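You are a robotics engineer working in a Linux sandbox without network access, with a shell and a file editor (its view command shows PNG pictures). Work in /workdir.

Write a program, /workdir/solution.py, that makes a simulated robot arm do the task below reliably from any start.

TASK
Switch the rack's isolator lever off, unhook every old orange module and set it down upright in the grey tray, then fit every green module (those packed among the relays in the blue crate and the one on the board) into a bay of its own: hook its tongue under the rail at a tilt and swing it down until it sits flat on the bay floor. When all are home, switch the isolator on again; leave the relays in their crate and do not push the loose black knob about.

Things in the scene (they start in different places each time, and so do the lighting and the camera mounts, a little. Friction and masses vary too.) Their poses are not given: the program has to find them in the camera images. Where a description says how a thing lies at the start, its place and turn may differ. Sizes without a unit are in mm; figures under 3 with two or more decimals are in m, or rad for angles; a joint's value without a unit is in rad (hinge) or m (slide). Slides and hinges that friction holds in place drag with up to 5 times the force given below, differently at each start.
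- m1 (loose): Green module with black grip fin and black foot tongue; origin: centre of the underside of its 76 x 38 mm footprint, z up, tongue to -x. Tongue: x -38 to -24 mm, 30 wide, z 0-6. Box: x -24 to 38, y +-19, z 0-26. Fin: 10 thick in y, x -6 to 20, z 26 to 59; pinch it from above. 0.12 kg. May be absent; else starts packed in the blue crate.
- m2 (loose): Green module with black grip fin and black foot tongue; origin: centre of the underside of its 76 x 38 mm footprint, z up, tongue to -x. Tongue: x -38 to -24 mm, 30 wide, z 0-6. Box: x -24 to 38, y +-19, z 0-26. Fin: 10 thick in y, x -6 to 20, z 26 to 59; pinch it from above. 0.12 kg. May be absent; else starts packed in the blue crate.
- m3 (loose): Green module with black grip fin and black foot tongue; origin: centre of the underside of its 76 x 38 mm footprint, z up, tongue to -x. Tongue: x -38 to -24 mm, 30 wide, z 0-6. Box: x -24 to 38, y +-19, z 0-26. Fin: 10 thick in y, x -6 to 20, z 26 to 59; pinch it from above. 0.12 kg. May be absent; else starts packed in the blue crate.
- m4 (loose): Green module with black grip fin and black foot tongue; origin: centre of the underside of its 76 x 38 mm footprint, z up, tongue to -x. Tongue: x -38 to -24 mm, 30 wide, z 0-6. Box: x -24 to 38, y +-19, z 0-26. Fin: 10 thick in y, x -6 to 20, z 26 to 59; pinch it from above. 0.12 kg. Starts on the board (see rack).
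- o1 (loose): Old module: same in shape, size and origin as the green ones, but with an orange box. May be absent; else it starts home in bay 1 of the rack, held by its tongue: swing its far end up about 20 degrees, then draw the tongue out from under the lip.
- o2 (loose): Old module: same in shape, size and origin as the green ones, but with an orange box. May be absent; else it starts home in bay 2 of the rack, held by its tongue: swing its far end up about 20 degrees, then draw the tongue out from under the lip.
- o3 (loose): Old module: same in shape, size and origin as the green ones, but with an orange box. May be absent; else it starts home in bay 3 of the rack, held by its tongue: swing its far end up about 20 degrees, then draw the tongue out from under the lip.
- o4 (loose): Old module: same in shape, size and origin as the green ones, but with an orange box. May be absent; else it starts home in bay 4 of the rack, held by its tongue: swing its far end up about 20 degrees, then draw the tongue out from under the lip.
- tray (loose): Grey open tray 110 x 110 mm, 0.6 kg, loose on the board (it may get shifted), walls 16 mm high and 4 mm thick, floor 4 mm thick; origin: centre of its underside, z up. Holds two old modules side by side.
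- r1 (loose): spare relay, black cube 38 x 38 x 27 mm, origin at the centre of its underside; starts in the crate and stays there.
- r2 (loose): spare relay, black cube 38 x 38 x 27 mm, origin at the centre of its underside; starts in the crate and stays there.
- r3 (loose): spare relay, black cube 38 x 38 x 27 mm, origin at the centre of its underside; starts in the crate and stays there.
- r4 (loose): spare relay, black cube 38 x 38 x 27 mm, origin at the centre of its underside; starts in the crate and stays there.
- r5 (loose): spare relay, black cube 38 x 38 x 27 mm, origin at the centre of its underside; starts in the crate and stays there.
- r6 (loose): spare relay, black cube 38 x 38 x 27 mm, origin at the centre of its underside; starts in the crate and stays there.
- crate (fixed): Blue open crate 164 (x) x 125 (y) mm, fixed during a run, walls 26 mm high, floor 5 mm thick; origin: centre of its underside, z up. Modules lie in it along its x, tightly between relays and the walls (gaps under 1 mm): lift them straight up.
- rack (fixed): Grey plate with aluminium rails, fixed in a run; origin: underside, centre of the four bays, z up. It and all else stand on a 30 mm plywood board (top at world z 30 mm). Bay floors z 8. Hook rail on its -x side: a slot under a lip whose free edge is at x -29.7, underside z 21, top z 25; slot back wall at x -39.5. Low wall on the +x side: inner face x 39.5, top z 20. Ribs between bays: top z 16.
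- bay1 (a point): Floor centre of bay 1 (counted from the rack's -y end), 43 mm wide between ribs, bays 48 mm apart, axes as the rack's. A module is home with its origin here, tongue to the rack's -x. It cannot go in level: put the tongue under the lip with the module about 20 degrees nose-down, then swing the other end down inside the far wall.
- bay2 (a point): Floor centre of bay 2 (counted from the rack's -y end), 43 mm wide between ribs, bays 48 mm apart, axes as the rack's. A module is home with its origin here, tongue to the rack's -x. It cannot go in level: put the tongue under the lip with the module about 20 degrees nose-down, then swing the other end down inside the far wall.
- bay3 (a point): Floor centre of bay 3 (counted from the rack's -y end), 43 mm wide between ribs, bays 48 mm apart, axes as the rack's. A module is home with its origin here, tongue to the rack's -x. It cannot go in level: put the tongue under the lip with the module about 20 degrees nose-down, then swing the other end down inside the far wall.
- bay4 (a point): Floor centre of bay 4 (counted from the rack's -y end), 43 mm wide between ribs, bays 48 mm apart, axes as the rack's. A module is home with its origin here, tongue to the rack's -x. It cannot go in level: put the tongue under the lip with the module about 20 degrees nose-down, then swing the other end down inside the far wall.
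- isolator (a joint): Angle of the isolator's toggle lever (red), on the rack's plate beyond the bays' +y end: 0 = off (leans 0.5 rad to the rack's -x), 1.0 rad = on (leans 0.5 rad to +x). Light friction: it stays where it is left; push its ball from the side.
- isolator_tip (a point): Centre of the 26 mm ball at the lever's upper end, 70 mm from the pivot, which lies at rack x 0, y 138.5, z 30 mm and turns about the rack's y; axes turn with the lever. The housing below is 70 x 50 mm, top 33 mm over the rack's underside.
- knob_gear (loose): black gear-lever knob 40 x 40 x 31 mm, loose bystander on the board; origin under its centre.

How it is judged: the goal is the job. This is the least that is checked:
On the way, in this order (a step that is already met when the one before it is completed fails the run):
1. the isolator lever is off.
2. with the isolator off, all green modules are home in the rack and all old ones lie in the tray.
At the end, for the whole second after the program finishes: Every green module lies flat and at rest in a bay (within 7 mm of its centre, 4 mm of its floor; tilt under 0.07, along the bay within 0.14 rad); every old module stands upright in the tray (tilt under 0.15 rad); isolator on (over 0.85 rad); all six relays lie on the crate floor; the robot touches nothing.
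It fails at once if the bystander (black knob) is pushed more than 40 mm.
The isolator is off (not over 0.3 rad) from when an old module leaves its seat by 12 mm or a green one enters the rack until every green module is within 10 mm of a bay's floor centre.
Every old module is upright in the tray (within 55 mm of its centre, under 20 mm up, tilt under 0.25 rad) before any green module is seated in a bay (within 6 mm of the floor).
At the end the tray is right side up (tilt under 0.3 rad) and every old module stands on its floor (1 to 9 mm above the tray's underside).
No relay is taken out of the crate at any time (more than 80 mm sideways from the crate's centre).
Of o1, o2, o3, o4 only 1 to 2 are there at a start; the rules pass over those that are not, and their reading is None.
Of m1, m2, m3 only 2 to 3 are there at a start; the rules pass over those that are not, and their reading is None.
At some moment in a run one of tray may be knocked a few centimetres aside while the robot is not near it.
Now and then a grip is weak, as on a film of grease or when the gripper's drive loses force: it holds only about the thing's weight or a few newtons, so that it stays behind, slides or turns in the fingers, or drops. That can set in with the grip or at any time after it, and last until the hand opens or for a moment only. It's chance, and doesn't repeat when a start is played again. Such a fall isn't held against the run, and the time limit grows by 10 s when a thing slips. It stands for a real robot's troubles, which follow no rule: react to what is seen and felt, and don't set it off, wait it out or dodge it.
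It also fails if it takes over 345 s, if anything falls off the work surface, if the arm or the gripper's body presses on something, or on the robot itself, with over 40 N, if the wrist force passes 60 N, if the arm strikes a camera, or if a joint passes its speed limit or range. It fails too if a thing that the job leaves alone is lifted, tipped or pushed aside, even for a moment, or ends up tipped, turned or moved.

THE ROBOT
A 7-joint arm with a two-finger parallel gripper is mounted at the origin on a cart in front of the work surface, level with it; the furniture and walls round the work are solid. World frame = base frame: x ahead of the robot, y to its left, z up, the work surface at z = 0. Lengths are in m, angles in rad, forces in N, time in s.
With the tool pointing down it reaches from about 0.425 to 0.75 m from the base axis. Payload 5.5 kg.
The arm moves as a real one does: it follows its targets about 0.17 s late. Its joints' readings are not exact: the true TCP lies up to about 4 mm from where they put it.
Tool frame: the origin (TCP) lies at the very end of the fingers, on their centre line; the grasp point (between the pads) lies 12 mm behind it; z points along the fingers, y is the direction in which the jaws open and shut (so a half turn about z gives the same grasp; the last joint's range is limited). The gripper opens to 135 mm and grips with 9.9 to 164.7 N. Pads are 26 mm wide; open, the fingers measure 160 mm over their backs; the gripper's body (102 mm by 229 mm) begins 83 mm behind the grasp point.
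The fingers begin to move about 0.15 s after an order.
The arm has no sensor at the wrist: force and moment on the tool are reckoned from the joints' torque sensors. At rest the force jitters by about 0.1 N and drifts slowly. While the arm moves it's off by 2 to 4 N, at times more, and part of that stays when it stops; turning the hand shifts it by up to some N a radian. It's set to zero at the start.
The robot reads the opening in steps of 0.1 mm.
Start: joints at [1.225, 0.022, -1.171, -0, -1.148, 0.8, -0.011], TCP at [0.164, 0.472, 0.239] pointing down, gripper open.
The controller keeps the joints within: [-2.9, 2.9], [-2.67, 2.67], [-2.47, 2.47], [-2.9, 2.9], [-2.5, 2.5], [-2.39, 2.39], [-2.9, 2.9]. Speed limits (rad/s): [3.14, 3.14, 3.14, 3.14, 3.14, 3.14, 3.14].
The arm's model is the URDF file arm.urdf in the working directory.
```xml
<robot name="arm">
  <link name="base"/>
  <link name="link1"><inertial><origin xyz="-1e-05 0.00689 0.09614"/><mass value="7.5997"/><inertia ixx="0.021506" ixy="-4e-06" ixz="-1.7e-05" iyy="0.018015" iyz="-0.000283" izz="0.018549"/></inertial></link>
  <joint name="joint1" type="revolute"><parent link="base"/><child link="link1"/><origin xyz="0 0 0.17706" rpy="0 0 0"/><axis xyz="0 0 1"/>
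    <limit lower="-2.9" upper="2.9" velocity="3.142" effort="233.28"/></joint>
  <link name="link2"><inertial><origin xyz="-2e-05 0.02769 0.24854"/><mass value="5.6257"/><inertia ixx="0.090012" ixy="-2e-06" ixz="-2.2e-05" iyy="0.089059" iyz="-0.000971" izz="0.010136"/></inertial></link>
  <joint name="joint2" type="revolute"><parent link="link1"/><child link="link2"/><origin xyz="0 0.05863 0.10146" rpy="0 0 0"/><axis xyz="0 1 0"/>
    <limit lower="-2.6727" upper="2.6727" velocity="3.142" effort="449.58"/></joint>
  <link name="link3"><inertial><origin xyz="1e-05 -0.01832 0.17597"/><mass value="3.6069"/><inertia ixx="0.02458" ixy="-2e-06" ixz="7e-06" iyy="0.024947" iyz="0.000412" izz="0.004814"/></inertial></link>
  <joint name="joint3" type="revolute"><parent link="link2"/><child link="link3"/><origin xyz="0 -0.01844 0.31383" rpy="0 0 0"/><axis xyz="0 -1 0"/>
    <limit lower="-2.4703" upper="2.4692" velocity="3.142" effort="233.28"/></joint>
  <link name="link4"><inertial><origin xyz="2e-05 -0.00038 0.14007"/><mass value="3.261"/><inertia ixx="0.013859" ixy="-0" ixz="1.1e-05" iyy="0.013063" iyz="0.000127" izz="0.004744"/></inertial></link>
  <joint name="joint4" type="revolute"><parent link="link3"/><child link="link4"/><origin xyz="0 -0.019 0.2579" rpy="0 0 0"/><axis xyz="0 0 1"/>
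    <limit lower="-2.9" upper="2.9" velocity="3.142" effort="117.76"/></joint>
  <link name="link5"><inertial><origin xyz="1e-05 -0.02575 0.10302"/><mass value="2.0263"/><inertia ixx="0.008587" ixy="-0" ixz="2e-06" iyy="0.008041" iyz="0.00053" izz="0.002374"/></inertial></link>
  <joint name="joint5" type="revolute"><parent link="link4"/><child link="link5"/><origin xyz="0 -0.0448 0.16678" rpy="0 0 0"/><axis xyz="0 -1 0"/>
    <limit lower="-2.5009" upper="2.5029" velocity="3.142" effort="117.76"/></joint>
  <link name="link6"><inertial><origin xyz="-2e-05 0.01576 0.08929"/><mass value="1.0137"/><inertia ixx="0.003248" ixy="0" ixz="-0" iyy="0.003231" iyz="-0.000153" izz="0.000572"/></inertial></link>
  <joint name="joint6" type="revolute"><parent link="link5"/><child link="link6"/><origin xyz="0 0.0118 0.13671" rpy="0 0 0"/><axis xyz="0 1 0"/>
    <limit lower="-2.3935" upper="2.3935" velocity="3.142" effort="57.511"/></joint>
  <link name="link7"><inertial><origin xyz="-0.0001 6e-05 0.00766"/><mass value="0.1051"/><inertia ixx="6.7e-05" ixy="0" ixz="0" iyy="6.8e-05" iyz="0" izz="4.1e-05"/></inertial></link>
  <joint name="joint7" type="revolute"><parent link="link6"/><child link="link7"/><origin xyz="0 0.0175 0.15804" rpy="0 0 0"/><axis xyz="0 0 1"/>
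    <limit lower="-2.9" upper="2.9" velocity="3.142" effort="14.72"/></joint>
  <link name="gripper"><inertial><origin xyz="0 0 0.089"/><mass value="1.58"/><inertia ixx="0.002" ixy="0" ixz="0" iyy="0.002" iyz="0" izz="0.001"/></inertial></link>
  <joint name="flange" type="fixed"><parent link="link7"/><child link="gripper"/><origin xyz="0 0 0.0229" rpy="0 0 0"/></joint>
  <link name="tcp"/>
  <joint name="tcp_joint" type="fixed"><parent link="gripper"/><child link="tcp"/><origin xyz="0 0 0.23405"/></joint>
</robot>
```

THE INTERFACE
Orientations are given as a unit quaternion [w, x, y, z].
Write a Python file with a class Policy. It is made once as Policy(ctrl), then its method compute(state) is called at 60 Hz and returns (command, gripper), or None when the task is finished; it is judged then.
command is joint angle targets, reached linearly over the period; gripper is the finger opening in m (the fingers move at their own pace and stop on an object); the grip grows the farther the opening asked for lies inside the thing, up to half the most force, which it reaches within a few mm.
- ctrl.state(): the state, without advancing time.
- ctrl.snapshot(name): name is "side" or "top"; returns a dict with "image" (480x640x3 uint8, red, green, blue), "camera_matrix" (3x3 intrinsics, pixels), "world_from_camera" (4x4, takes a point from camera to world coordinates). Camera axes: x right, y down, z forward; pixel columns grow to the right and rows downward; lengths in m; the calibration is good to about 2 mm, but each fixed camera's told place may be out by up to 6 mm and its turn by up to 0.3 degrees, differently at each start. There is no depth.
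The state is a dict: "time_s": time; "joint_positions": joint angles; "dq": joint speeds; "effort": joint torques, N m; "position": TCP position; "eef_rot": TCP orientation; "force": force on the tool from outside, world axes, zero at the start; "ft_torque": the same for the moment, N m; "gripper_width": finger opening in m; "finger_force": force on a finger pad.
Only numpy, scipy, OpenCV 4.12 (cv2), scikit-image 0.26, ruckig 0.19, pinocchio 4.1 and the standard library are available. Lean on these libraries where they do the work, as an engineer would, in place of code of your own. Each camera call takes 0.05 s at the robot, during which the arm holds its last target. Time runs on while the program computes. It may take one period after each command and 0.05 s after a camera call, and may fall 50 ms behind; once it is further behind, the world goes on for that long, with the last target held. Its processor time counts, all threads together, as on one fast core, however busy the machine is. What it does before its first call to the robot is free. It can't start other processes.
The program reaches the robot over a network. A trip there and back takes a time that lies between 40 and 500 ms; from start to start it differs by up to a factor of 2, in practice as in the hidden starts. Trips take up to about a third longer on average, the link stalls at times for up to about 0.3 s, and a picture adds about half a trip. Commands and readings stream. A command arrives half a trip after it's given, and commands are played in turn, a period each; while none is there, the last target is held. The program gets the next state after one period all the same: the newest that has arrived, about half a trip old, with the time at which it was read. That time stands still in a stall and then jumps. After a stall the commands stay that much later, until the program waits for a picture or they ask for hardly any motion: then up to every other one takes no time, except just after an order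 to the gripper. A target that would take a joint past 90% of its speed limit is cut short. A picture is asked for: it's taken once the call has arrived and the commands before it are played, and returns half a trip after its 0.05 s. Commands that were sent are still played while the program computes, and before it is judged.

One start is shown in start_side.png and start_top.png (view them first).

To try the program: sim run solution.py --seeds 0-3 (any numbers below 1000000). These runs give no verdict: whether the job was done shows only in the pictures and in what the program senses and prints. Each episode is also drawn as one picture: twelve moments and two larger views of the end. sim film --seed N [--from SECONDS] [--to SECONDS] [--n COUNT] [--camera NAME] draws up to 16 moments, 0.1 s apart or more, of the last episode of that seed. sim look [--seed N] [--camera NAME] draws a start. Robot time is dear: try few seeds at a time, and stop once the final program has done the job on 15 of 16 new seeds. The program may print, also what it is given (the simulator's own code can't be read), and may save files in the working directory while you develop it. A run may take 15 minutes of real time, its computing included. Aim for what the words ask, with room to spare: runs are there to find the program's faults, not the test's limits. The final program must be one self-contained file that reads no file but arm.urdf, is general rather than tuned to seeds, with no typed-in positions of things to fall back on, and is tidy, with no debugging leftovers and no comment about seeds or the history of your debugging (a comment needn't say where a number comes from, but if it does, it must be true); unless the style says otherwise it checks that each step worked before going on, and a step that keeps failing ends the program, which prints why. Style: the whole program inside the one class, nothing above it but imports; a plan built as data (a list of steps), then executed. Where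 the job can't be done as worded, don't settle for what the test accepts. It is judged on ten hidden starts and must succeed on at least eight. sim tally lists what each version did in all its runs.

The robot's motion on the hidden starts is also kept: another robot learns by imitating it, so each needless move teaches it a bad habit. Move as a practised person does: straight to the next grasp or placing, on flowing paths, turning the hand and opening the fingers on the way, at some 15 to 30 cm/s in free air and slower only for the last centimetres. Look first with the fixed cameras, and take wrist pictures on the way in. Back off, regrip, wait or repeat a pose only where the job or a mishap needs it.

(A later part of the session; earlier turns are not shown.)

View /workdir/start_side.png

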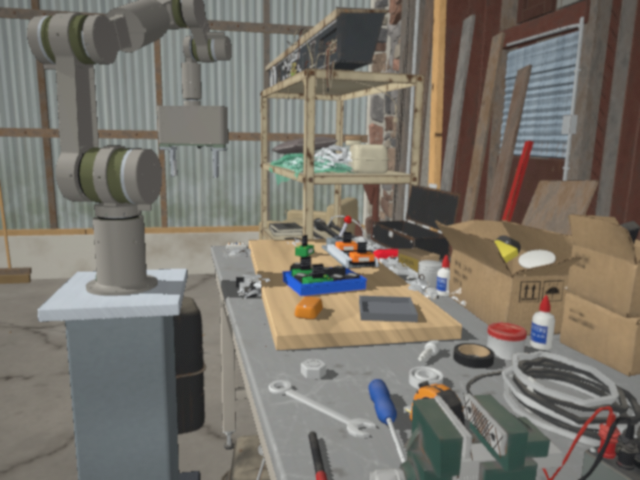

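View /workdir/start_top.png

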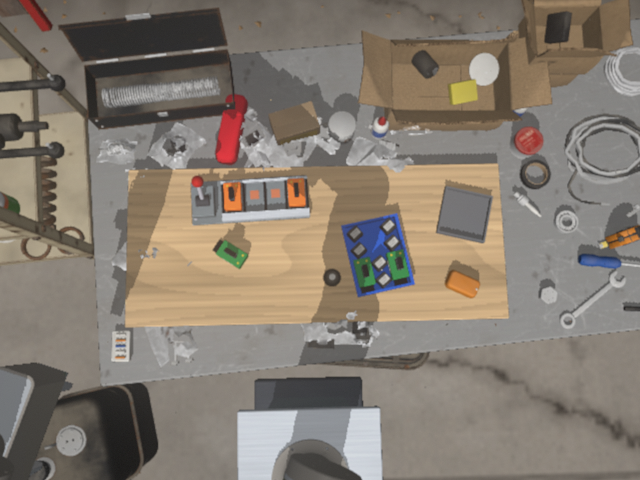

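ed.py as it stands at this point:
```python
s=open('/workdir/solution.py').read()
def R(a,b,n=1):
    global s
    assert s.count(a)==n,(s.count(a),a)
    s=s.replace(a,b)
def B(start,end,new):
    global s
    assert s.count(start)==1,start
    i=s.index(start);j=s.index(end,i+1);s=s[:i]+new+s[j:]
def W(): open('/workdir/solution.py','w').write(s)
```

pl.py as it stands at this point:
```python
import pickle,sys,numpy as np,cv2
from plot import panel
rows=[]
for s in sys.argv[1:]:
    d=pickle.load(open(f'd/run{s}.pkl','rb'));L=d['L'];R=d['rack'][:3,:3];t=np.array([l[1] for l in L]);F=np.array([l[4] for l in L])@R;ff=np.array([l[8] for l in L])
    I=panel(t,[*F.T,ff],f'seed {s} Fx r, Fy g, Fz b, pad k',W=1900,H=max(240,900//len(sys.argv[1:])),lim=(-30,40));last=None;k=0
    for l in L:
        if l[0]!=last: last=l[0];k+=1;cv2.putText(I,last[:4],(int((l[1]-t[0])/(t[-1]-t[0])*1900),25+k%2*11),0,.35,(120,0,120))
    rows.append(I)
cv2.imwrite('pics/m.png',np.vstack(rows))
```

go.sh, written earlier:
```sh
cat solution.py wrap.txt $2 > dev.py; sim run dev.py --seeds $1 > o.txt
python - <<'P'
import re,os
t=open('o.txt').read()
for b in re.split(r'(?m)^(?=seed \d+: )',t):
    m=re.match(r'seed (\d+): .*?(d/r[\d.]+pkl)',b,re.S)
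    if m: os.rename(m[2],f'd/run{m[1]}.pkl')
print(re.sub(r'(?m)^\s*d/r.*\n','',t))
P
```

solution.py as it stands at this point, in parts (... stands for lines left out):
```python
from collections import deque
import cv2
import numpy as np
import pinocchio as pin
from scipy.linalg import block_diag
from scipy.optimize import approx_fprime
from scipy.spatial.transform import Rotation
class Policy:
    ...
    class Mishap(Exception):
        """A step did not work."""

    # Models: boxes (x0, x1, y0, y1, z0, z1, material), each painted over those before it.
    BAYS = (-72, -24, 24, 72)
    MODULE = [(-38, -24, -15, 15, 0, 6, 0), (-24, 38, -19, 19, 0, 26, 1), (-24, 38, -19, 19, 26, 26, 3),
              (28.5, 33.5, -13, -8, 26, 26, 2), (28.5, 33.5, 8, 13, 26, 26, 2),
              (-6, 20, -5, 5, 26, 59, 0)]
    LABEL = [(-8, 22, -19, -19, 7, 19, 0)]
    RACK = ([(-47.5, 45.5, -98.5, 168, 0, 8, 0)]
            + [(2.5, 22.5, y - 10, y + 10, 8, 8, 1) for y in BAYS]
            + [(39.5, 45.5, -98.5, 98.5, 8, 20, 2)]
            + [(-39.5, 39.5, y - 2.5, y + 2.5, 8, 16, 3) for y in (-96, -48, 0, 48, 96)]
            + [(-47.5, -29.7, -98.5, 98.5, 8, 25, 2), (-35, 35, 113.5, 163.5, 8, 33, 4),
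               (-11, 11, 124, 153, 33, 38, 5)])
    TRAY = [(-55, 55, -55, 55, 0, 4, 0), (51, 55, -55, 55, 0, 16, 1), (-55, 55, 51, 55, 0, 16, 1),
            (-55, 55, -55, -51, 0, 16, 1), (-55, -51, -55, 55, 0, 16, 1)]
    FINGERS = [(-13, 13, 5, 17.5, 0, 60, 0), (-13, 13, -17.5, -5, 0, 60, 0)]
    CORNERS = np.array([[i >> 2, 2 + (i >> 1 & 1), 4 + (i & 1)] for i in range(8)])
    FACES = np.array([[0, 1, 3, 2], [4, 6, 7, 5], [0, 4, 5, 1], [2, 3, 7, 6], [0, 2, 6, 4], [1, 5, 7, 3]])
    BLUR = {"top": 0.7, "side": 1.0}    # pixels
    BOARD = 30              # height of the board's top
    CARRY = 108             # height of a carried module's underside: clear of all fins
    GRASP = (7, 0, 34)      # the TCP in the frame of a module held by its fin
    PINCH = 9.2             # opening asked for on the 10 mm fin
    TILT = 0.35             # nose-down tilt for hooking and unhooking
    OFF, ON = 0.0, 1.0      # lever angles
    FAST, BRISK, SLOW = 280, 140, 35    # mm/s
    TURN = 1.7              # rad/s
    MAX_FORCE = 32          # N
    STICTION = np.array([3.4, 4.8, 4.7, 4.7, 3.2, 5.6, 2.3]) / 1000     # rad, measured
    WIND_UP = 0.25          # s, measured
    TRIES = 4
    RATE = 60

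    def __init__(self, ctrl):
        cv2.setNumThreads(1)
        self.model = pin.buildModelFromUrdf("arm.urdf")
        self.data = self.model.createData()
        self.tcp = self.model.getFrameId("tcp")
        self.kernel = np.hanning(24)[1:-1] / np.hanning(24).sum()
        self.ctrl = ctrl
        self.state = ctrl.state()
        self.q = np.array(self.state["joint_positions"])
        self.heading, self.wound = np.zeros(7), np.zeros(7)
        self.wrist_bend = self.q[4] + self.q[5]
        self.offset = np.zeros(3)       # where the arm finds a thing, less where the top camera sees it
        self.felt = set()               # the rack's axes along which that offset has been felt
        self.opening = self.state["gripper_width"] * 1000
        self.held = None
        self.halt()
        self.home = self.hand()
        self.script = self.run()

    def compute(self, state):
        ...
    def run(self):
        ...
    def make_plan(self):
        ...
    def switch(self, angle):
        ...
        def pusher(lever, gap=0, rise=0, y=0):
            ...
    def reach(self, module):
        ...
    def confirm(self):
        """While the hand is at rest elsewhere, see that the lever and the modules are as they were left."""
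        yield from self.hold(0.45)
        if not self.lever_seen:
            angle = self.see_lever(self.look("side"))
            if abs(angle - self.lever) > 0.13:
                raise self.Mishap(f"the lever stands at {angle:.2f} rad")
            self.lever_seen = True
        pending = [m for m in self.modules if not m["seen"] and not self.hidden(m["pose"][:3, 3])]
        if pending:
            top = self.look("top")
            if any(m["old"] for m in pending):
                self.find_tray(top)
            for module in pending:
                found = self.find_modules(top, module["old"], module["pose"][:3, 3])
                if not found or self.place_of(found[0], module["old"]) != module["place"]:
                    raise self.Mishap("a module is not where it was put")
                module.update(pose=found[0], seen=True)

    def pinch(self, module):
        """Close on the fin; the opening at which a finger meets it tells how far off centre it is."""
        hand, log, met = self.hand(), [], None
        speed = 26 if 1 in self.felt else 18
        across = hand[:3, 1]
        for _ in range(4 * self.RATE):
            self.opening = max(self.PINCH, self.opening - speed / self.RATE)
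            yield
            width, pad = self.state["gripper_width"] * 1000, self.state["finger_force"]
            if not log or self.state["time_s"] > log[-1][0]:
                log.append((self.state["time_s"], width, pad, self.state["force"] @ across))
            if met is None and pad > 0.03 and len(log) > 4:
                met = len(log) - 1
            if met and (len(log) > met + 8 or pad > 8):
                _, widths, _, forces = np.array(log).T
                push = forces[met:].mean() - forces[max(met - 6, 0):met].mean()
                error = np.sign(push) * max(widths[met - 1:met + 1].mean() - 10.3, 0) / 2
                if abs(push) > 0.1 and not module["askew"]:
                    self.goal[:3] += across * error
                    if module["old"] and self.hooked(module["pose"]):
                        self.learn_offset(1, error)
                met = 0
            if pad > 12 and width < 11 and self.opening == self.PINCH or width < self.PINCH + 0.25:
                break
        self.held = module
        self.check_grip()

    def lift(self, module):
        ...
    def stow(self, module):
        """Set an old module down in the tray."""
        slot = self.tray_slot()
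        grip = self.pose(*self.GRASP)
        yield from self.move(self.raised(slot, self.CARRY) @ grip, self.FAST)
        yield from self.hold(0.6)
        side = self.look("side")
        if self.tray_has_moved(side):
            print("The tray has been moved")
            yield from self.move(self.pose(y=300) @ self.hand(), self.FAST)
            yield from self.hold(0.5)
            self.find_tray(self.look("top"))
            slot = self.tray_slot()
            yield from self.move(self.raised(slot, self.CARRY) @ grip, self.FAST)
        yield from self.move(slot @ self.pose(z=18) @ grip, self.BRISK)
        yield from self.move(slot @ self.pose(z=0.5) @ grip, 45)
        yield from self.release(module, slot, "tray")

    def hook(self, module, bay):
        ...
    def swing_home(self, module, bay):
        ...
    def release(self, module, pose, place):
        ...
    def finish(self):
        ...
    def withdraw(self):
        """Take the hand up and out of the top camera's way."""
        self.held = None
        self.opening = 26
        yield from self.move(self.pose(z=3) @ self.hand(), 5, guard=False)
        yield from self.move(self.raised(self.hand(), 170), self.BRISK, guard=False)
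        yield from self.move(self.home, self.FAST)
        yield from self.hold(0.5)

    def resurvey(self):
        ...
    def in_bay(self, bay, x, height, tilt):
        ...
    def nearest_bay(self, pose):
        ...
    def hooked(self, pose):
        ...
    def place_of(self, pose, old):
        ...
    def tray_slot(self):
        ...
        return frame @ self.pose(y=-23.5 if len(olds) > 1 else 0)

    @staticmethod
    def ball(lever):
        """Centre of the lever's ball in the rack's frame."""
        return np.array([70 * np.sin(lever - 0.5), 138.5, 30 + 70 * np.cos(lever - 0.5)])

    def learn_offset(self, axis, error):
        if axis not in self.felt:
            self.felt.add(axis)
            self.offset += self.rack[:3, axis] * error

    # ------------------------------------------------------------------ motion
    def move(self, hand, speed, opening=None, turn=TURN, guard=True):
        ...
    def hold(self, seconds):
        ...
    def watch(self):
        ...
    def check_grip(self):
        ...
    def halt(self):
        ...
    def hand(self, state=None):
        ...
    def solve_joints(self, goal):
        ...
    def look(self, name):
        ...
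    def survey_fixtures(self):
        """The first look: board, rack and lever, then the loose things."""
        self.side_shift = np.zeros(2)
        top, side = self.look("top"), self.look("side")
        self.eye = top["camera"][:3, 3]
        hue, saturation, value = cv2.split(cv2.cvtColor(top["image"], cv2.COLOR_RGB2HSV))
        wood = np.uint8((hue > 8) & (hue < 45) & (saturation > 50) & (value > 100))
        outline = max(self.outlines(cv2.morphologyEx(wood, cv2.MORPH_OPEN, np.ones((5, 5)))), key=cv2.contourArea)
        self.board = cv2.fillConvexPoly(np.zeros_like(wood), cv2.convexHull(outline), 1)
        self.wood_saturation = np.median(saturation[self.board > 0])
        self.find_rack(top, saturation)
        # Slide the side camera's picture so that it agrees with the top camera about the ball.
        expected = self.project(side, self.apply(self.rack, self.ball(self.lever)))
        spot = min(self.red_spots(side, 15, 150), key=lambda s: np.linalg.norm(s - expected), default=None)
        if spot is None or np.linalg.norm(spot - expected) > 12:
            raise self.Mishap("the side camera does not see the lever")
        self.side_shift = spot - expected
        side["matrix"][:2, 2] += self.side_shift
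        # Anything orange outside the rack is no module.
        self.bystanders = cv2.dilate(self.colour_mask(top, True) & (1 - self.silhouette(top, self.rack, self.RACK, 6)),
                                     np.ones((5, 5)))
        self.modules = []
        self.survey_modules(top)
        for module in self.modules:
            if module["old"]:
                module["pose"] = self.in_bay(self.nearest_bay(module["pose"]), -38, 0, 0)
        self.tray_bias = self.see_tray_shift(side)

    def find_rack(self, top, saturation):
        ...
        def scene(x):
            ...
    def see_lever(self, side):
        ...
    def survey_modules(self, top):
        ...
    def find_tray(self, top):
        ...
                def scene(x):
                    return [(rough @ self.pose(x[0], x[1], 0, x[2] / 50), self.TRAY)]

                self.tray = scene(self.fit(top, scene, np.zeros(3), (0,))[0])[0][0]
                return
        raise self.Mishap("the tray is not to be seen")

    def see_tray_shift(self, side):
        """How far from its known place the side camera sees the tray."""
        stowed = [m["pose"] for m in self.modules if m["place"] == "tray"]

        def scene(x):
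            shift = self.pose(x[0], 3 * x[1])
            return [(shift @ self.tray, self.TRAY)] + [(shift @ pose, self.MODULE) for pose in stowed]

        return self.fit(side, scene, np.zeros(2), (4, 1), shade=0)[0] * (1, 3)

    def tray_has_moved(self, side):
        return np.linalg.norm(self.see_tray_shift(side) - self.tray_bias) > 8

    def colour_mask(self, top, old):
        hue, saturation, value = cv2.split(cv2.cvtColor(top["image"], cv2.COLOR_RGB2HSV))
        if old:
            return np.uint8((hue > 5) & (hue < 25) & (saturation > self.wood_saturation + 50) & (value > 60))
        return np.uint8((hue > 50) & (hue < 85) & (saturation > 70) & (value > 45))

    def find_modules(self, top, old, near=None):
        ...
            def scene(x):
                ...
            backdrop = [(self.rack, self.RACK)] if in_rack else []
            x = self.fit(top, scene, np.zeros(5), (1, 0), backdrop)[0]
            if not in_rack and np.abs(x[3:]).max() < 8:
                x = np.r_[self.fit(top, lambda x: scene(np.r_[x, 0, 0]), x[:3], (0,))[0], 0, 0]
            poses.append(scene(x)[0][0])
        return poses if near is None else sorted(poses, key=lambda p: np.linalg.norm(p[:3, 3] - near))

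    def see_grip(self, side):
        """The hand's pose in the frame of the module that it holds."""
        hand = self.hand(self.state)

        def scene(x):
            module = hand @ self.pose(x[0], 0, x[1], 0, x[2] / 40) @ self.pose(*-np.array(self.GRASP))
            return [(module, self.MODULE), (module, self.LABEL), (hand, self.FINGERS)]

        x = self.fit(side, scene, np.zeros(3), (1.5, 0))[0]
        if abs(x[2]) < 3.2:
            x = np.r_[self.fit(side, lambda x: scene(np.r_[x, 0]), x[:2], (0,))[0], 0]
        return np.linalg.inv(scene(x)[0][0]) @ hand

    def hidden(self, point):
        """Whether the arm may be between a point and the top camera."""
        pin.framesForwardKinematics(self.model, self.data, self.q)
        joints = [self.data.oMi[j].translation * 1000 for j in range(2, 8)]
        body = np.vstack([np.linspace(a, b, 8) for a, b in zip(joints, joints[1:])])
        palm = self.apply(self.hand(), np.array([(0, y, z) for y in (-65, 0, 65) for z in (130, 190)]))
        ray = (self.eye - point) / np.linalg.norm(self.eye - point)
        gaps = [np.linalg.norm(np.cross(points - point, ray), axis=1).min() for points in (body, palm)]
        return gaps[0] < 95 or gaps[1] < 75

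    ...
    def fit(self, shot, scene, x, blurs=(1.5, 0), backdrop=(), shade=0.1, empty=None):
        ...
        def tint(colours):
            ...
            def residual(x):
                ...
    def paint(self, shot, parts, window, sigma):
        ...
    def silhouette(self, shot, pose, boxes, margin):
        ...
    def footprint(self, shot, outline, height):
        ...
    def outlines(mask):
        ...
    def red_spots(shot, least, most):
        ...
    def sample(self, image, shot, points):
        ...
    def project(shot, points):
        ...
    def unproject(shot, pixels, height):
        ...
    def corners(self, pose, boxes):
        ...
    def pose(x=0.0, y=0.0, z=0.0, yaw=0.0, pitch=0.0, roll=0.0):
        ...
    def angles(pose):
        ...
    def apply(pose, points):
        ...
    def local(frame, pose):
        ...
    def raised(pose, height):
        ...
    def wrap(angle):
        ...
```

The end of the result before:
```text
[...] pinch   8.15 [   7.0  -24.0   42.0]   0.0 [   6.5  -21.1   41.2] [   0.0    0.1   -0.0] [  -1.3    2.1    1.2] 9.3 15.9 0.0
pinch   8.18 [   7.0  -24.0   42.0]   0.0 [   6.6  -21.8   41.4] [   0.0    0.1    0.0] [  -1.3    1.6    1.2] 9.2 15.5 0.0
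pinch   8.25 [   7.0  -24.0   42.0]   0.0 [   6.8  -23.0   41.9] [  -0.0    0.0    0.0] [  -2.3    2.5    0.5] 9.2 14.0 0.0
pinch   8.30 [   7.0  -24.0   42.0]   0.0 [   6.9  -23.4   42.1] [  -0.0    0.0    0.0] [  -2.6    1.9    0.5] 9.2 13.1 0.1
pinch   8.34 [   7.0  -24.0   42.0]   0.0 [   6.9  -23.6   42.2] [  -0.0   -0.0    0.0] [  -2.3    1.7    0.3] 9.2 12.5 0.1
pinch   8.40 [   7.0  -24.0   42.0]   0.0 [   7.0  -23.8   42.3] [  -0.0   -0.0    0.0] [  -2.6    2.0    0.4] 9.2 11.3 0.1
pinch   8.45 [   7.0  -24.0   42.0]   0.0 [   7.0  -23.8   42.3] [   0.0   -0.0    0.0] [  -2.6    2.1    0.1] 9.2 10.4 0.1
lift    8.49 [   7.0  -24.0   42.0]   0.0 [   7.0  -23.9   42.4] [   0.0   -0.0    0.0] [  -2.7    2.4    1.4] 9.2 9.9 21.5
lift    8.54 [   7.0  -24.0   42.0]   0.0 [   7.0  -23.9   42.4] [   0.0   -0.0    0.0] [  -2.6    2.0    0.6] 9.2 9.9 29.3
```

```bash
cd /workdir; python - <<'E'
from ed import *
R("LABEL = [(-8, 22, -19, -19, 7, 19, 0)]","FLANK = [(-24, 38, -19, -19, 0, 26, 0), (-8.5, 22.5, -19, -19, 6, 17.5, 1)]")
B("    def see_grip","    def hidden",'''    def see_grip(self, side):
        """The hand's pose in the frame of the module that it holds."""
        hand = self.hand(self.state)

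        def scene(x):
            module = hand @ self.pose(x[0], 0, x[1], 0, x[2] / 40) @ self.pose(*-np.array(self.GRASP))
            return [(module, self.MODULE), (module, self.FLANK), (hand, self.FINGERS)]

        x = self.fit(side, scene, np.zeros(3), (2.5, 1, 0), shade=0.5, empty=self.first_side)[0]
        if abs(x[2]) < 2.4:     # too little turned to tell from not turned
            x[:2] = self.fit(side, lambda x: scene([*x, 0]), x[:2], (0,), shade=0.5, empty=self.first_side)[0]
            x[2] = 0
        return np.linalg.inv(scene(x)[0][0]) @ hand

''')
R("        self.tray_bias = self.see_tray_shift(side)\n","        self.first_side = side[\"image\"]\n        self.tray_bias = self.see_tray_shift(side)\n")
B("    def see_tray_shift","    def colour_mask",'''    def see_tray_shift(self, side):
        """By how many pixels the grey patch in the side camera's picture is off the tray's known place."""
        reach = 24
        outline = self.project(side, self.corners(self.tray, self.TRAY)).reshape(-1, 2)
        (x0, y0), (x1, y1) = outline.min(0).astype(int) - 4, outline.max(0).astype(int) + 5
        stowed = [(m["pose"], self.MODULE) for m in self.modules if m["place"] == "tray"]
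        shares = self.paint(side, [(self.tray, self.TRAY), *stowed], (x0, y0, x1 - x0, y1 - y0), 1)
        pattern = shares[..., 1:3].sum(2).clip(0, 0.4) / 0.4 - shares[..., 0]
        saturation = cv2.cvtColor(side["image"], cv2.COLOR_RGB2HSV)[..., 1]
        grey = np.float32(saturation[y0 - reach:y1 + reach, x0 - reach:x1 + reach] < 0.5 * self.wood_saturation)
        return np.array(cv2.minMaxLoc(cv2.matchTemplate(grey, pattern, cv2.TM_CCORR))[3]) - reach

''')
R("if self.tray_has_moved(side):","if (np.abs(self.see_tray_shift(side) - self.tray_bias) > (2, 1)).any():")
R('''        if pending:
            top = self.look("top")
            if any(m["old"] for m in pending):
''','''        tray_matters = any(m["old"] and not (m["place"] and m["seen"]) for m in self.modules)
        if pending or tray_matters:
            top = self.look("top")
            if tray_matters and not self.hidden(self.tray[:3, 3], 50):
''')
R("def hidden(self, point):","def hidden(self, point, margin=0):")
R("gaps[0] < 95 or gaps[1] < 75","gaps[0] < 95 + margin / 2 or gaps[1] < 75 + margin")
R('''                    if module["old"] and self.hooked(module["pose"]):
                        self.learn_offset(1, error)
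''','''                    self.note_error(module, across * error)
''')
R('''    def learn_offset(''','''    def note_error(self, module, error):
        """A fin was felt this far from where it was seen; the same will go for things close to it."""
        if 1 not in self.felt and self.hooked(module["pose"]):
            self.learn_offset(1, error @ self.rack[:3, 1])
            return
        for other in self.modules:
            if other is not module and other["place"] is None and not self.hooked(other["pose"]):
                if np.linalg.norm(self.local(module["pose"], other["pose"])) < 100:
                    other["pose"] = self.pose(*0.6 * error) @ other["pose"]

    def learn_offset(''')
R('''                met = 0
''','''                if module["old"]:
                    self.felt.add(1)
                met = 0
''')
R("MAX_FORCE = 32 ","MAX_FORCE = 40 ")
R("        self.home = self.hand()\n","")
R('''        yield from self.move(self.home, self.FAST)
''','''        bearing = np.copysign(0.95, self.goal[1])
        yield from self.move(self.pose(450 * np.cos(bearing), 450 * np.sin(bearing), 190, bearing / 2), self.FAST)
''')
W()
s=open('wrap.txt').read()
s=s.replace("    def see_grip(","    def note_error(s,m,e):\n        print('  felt',e.round(1)[:2],'at',m['pose'][:2,3].round()); super().note_error(m,e)\n    def see_grip(")
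open('wrap.txt','w').write(s)
E
bash go.sh 2-7; python pl.py 2 3 4 5 6 7
```

View /workdir/pics/m.png

```text
seed 2: ran (80.24 s, 1.02 s of it while the program computed)
  peaks (forces smoothed over 0.04 s; joint_speed as a share of its limit): {'wrist_N': 38.67, 'joint_speed': 0.5}
  printed:
      tray shift [-1  1]
      offset axis 0: -6.2
      felt [-0.5 -3.1] at [586.  51.]
      offset axis 1: -3.2
      tray shift [-1  2]
      19.2 place True tray [-1.8  0.8  3. ] [-1.58  0.    0.  ]
      felt [-0.3  0.2] at [414. 195.]
      22.8 grip [-1.7  0.  -0. ] -0.229
      29.1 place False None [16.9  8.9  4. ] [ 0.01 -0.09  0.03]
    29.1 s, confirm: a module is not where it was put
      33.0 place True tray [-1.9  0.8  3. ] [-1.56  0.    0.  ]
      33.0 place False None [-122.8 -168.1   -5. ] [-0.01  0.    0.  ]
      33.0 place False None [ -44.  -131.3   -5. ] [-0.01  0.    0.  ]
      33.0 place False None [17.1  8.9  4.3] [ 0.   -0.1   0.03]
      felt [-0.2 -1.5] at [612. 104.]
      39.1 grip [ 0.6  0.  -6.9] -0.196
      45.4 place False None [11.1  4.4  4.4] [ 0.02 -0.1   0.03]
    45.4 s, confirm: a module is not where it was put
      49.1 place True tray [0.3 2.  3. ] [-1.57  0.    0.  ]
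      49.1 place False None [-122.8 -168.1   -5. ] [-0.01  0.    0.  ]
      49.1 place False None [ -43.9 -131.3   -5. ] [-0.01  0.    0.  ]
      49.1 place False None [11.4  4.5  5.1] [ 0.02 -0.12  0.04]
      felt [-0.2 -1.1] at [606. 101.]
      56.4 grip [-2.   0.  -3.6] -0.251
      62.6 place False None [17.3  9.1  3.5] [ 0.05 -0.08  0.03]
    62.6 s, confirm: a module is not where it was put
      66.3 place True tray [0.4 2.1 3. ] [-1.56  0.    0.  ]
      66.3 place False None [-122.8 -168.1   -5. ] [-0.01  0.    0.  ]
      66.3 place False None [ -44.  -131.3   -5. ] [-0.01  0.    0.  ]
      66.3 place False None [17.4  9.2  3.5] [ 0.05 -0.08  0.03]
      felt [-0.2 -1.6] at [613. 105.]
      72.4 grip [-0.   0.  -8.2] -0.181
      78.7 place False None [11.6  4.5  5.1] [ 0.02 -0.12  0.03]
    78.7 s, confirm: a module is not where it was put
    Stopped: confirm failed 4 times
seed 3: ran (136.92 s, 1.23 s of it while the program computed)
  peaks (forces smoothed over 0.04 s; joint_speed as a share of its limit): {'wrist_N': 44.31, 'joint_speed': 0.41}
  printed:
      tray shift [-1 -1]
      offset axis 0: -1.2
      felt [-0.1  3.3] at [613.  33.]
      offset axis 1: 3.3
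      tray shift [-1  0]
      19.6 place True tray [-3.7  1.8  3. ] [-1.57  0.    0.  ]
      felt [-0.2  0.8] at [471. 162.]
      23.0 grip [ 1.3 -0.   1.9] 0.061
      29.1 place False 3 [0.7 1.6 0.5] [ 0.01 -0.01  0.02]
      felt [0.1 1. ] at [523. -61.]
      32.7 grip [ 3.2  0.  -2.7] 0.0
      38.9 place False None [6.  2.3 6.3] [ 0.01 -0.14  0.05]
    38.9 s, confirm: a module is not where it was put
    43.0 s, resurvey: the tray is not to be seen
      45.1 place True tray [ 1.7 -3.7  3. ] [-0.01  0.    0.  ]
      45.1 place False None [-105.7 -166.9   -5. ] [-0.18  0.    0.  ]
      45.1 place False None [ -22.2 -142.1   -5. ] [-0.17  0.    0.  ]
      45.1 place False 3 [0.8 1.1 1. ] [ 0.   -0.02  0.01]
      45.1 place False None [6.  2.3 6.3] [ 0.01 -0.14  0.05]
      felt [ 0.  -0.7] at [615. 132.]
      52.3 grip [3.7 0.  0. ] 0.0
      58.5 place False None [6.8 1.4 6.2] [ 0.01 -0.15  0.03]
    58.5 s, confirm: a module is not where it was put
    62.6 s, resurvey: the tray is not to be seen
      64.8 place True tray [ 1.4 -3.9  3. ] [-0.01  0.    0.  ]
      64.8 place False None [-105.7 -166.8   -5. ] [-0.18  0.    0.  ]
      64.8 place False None [ -22.2 -142.1   -5. ] [-0.18  0.    0.  ]
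      64.8 place False 3 [0.7 1.2 0.8] [ 0.   -0.02  0.01]
      64.8 place False None [6.9 1.3 6.2] [ 0.02 -0.15  0.03]
      felt [ 0.1 -1. ] at [616. 131.]
      72.3 grip [ 2.9 -0.  -0.3] 0.064
      78.4 place False None [6.4 2.1 6.3] [ 0.02 -0.15  0.04]
    78.4 s, confirm: a module is not where it was put
    82.5 s, resurvey: the tray is not to be seen
      84.8 place True tray [ 2.7 -4.   3. ] [ 0. -0.  0.]
      84.8 place False None [-105.6 -166.9   -5. ] [-0.17  0.    0.  ]
      84.8 place False None [ -22.2 -142.1   -5. ] [-0.18  0.    0.  ]
      84.8 place False 3 [0.8 1.  1. ] [ 0.   -0.03  0.  ]
      84.8 place False None [6.4 2.1 6.3] [ 0.02 -0.15  0.04]
      92.2 grip [2.2 0.  0. ] -0.0
      98.3 place False 2 [0.9 1.1 0.9] [ 0.01 -0.01  0.02]
      felt [0.  0.3] at [ 595. -109.]
      102.0 grip [ 4.4  0.  -3.3] 0.0
    105.4 s, swing_home: the hand met a force of 41 N
      109.8 place True tray [-0.5 -3.8  3. ] [-0.  0.  0.]
      109.8 place False None [-105.7 -166.9   -5. ] [-0.17  0.    0.  ]
      109.8 place False 3 [0.8 1.1 1. ] [ 0.   -0.02  0.01]
      109.8 place False 2 [ 0.7 -0.2  1. ] [ 0.01 -0.02 -0.01]
      109.8 place False None [6.5 1.2 6.8] [ 0.   -0.16  0.03]
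      felt [ 0.  -0.3] at [617.  83.]
      116.6 grip [ 2.6 -0.   0.4] 0.0
      122.7 place False 1 [-0.5 -0.2  1.3] [ 0.02 -0.03  0.02]
      felt [0.2 1.3] at [ 513. -137.]
      126.3 grip [ 2.3  0.  -2.2] 0.0
      132.2 place False 0 [0.7 0.  0.8] [ 0.02 -0.02  0.  ]
      offset axis 0: 0.2
    Done: the green modules are home, the old ones in the tray, the isolator is on
seed 4: ran (63.73 s, 0.62 s of it while the program computed)
  peaks (forces smoothed over 0.04 s; joint_speed as a share of its limit): {'wrist_N': 17.15, 'joint_speed': 0.65}
  printed:
      tray shift [2 3]
      offset axis 0: 1.7
      felt [-0.2 -0.9] at [574. 174.]
      offset axis 1: -0.9
      tray shift [2 3]
      18.9 place True tray [ 2.5 24.   3. ] [ 3.13 -0.    0.  ]
      felt [0. 0.] at [566. 126.]
      tray shift [3 2]
      29.3 place True tray [  0.8 -22.8   3. ] [ 3.12 -0.    0.  ]
      felt [0.1 0.2] at [414. 102.]
      33.0 grip [ 0.1 -0.   2.2] 0.0
      39.4 place False 3 [-1.2  1.2  0.6] [0.   0.   0.03]
      felt [-0.1 -0.4] at [458. -57.]
      43.2 grip [-0.8  0.  -2.8] -0.0
      49.8 place False 2 [-1.8  1.2  1.2] [ 0.01 -0.01  0.04]
      53.5 grip [-2.4  0.  -3.8] 0.066
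      59.2 place False 0 [-1.5  0.9  1.2] [ 0.   -0.02  0.03]
      offset axis 0: 3.5
    Done: the green modules are home, the old ones in the tray, the isolator is on
seed 5: ran (83.07 s, 0.61 s of it while the program computed)
  peaks (forces smoothed over 0.04 s; joint_speed as a share of its limit): {'wrist_N': 36.86, 'joint_speed': 0.77}
  printed:
      tray shift [1 2]
      offset axis 0: -0.6
      felt [-0.1 -0.7] at [585.  86.]
      offset axis 1: -0.7
      tray shift [1 2]
      18.6 place True tray [0.5 1.3 3. ] [-1.57  0.    0.  ]
      felt [0.1 0.1] at [455.   1.]
      23.0 grip [2.5 0.  2.4] 0.0
      29.2 place False None [5.6 3.1 5.5] [ 0.01 -0.12  0.06]
    29.2 s, confirm: a module is not where it was put
      32.7 place True tray [10.4 -2.   3. ] [-3.14  0.    0.  ]
      32.7 place False None [-102.4 -243.    -5. ] [-0.09  0.    0.  ]
      32.7 place False None [ -93.9 -160.9    3.4] [-0.08 -0.12  0.2 ]
      32.7 place False None [ -21.5 -212.5   -5. ] [-0.1  0.   0. ]
      32.7 place False None [5.5 2.9 5. ] [ 0.01 -0.11  0.05]
      felt [-0.1 -0.7] at [599. 184.]
      40.1 grip [ 0.2 -0.  -0.1] 0.0
      46.4 place False 3 [-0.4  1.2  1.1] [ 0.   -0.01  0.04]
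      felt [0.7 4.9] at [ 473. -114.]
      53.0 grip [-1.6  0.  10.9] -0.08
      59.1 place False 2 [-0.5  1.7  1.2] [-0.   -0.02  0.02]
      felt [-0.5 -2.8] at [ 541. -169.]
      62.8 grip [ 0.7  0.  -1.4] -0.0
      69.1 place False 1 [-1.2  1.6  2. ] [-0.01 -0.04  0.03]
      felt [-0.2 -1.2] at [ 457. -194.]
      72.8 grip [ 0.8 -0.  -1. ] 0.0
      78.5 place False 0 [0.1 1.6 2.2] [-0.   -0.04  0.03]
      offset axis 0: 1.9
    Done: the green modules are home, the old ones in the tray, the isolator is on
seed 6: ran (88.49 s, 0.77 s of it while the program computed)
  peaks (forces smoothed over 0.04 s; joint_speed as a share of its limit): {'wrist_N': 22.71, 'joint_speed': 0.36}
  printed:
      tray shift [-1 -1]
      offset axis 0: -1.3
      tray shift [-7 -6]
    The tray has been moved
    15.8 s, stow: the tray is not to be seen
      19.0 place True None [404.6 197.3   9.1] [-1.17  0.01  0.03]
      19.0 place True None [220.9  89.9   3. ] [-1.58  0.    0.  ]
      19.0 place False None [  34.8 -350.8   -5. ] [-0.03  0.    0.  ]
      19.0 place False None [  36.4 -274.    -5. ] [-0.02  0.    0.  ]
      19.0 place False None [  43.6 -173.9   -5. ] [-0.38  0.    0.  ]
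      19.0 place False None [ 113.1 -313.8   -5. ] [-0.02  0.    0.  ]
      tray shift [-2  1]
    The tray has been moved
      35.0 place True tray [-2.3 24.8  3. ] [-3.13  0.    0.  ]
      tray shift [-1  0]
      42.4 place True tray [ -1.3 -22.5   3. ] [ 3.13 -0.    0.  ]
      felt [0.2 0.5] at [530. -27.]
      46.4 grip [1.5 0.  0.8] 0.0
      53.1 place False 3 [-1.5  0.8  1.5] [0.02 0.02 0.04]
      felt [0.1 1.5] at [ 518. -126.]
      57.1 grip [ 2.5  0.  -4.6] 0.0
      63.8 place False 2 [-0.2  1.5  0.9] [ 0.01 -0.    0.05]
      felt [0.  0.1] at [ 593. -169.]
      67.8 grip [ 3.5  0.  -2.6] 0.0
      74.5 place False 1 [-1.2  0.8  1.5] [0.02 0.02 0.04]
      felt [0.1 0.8] at [ 513. -202.]
      78.4 grip [ 2.7  0.  -2.3] 0.0
      83.9 place False 0 [-0.6  0.6  0.8] [0.01 0.   0.04]
      offset axis 0: 1.4
    Done: the green modules are home, the old ones in the tray, the isolator is on
seed 7: ran (121.56 s, 1.4 s of it while the program computed)
  peaks (forces smoothed over 0.04 s; joint_speed as a share of its limit): {'wrist_N': 37.91, 'joint_speed': 0.46}
  printed:
      tray shift [-5 -3]
      offset axis 0: -2.5
      felt [-0.3 -2.9] at [597. 114.]
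      offset axis 1: -2.9
      tray shift [-24   0]
    The tray has been moved
      21.8 place True tray [-2.  23.9  3. ] [-3.14  0.    0.  ]
      felt [0.  0.1] at [592.  66.]
      tray shift [-2  0]
    The tray has been moved
      34.5 place True tray [ -1.8 -23.3   3. ] [-3.14  0.    0.  ]
      felt [-0.1 -0. ] at [428.  60.]
      38.2 grip [2.3 0.  1.5] 0.0
      44.7 place False 3 [-0.2  1.4  0.6] [0.02 0.   0.03]
      felt [-1.   5.7] at [ 531. -115.]
      51.4 grip [ 0.6  0.  10.1] -0.087
      57.7 place False None [8.7 3.6 5.8] [ 0.01 -0.12  0.07]
    57.7 s, confirm: a module is not where it was put
      61.4 place True tray [-1.5 22.9  3. ] [ 3.14 -0.    0.  ]
      61.4 place True tray [ -1.7 -23.5   3. ] [ 3.12 -0.    0.  ]
      61.4 place False None [ -22.1 -268.2   -5. ] [ 0.24 -0.    0.  ]
      61.4 place False 3 [-0.   1.5  0.7] [ 0.01 -0.    0.03]
      61.4 place False None [8.8 3.7 6. ] [ 0.01 -0.12  0.07]
      68.7 grip [1.4 0.  0.4] 0.0
      75.1 place False None [4.6 3.5 6. ] [ 0.01 -0.12  0.07]
    75.1 s, confirm: a module is not where it was put
      78.8 place True tray [-1.5 22.7  3. ] [-3.14  0.    0.  ]
      78.8 place True tray [ -1.8 -23.5   3. ] [ 3.13 -0.    0.  ]
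      78.8 place False None [ -22.  -268.2   -5. ] [ 0.24 -0.    0.  ]
      78.8 place False None [4.6 3.6 5.8] [ 0.01 -0.12  0.07]
      78.8 place False 3 [-0.1  1.8  0.9] [ 0.01 -0.01  0.03]
      86.0 grip [2.9 0.  0.7] 0.0
      92.5 place False 2 [0.7 1.3 1.5] [ 0.01 -0.02  0.03]
      felt [-0.2  1.8] at [ 541. -198.]
      96.1 grip [ 2.9  0.  -2. ] 0.0
      101.7 place False None [6.8 1.5 7. ] [ 0.01 -0.16  0.04]
    101.7 s, switch: a module is not where it was put
      104.9 place True tray [-1.6 22.7  3. ] [-3.11  0.    0.  ]
      104.9 place True tray [ -1.8 -23.3   3. ] [-3.14  0.    0.  ]
      104.9 place False None [7.  1.5 7.3] [ 0.   -0.17  0.04]
      104.9 place False 2 [0.7 1.2 1.3] [ 0.01 -0.02  0.03]
      104.9 place False 3 [0.  1.2 0.8] [ 0.01 -0.01  0.02]
      felt [-0.1 -1.1] at [599.  67.]
      111.4 grip [ 3.8 -0.   1.7] 0.0
      116.9 place False 0 [1.2 0.4 0.7] [ 0.01 -0.01  0.02]
      offset axis 0: 0.9
    Done: the green modules are home, the old ones in the tray, the isolator is on
seed 2 drawn, picture: /workdir/pics/film_35_2.png
seed 3 drawn, picture: /workdir/pics/film_35_3.png
seed 4 drawn, picture: /workdir/pics/film_35_4.png
seed 5 drawn, picture: /workdir/pics/film_35_5.png
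seed 6 drawn, picture: /workdir/pics/film_35_6.png
seed 7 drawn, picture: /workdir/pics/film_35_7.png
6 run
```

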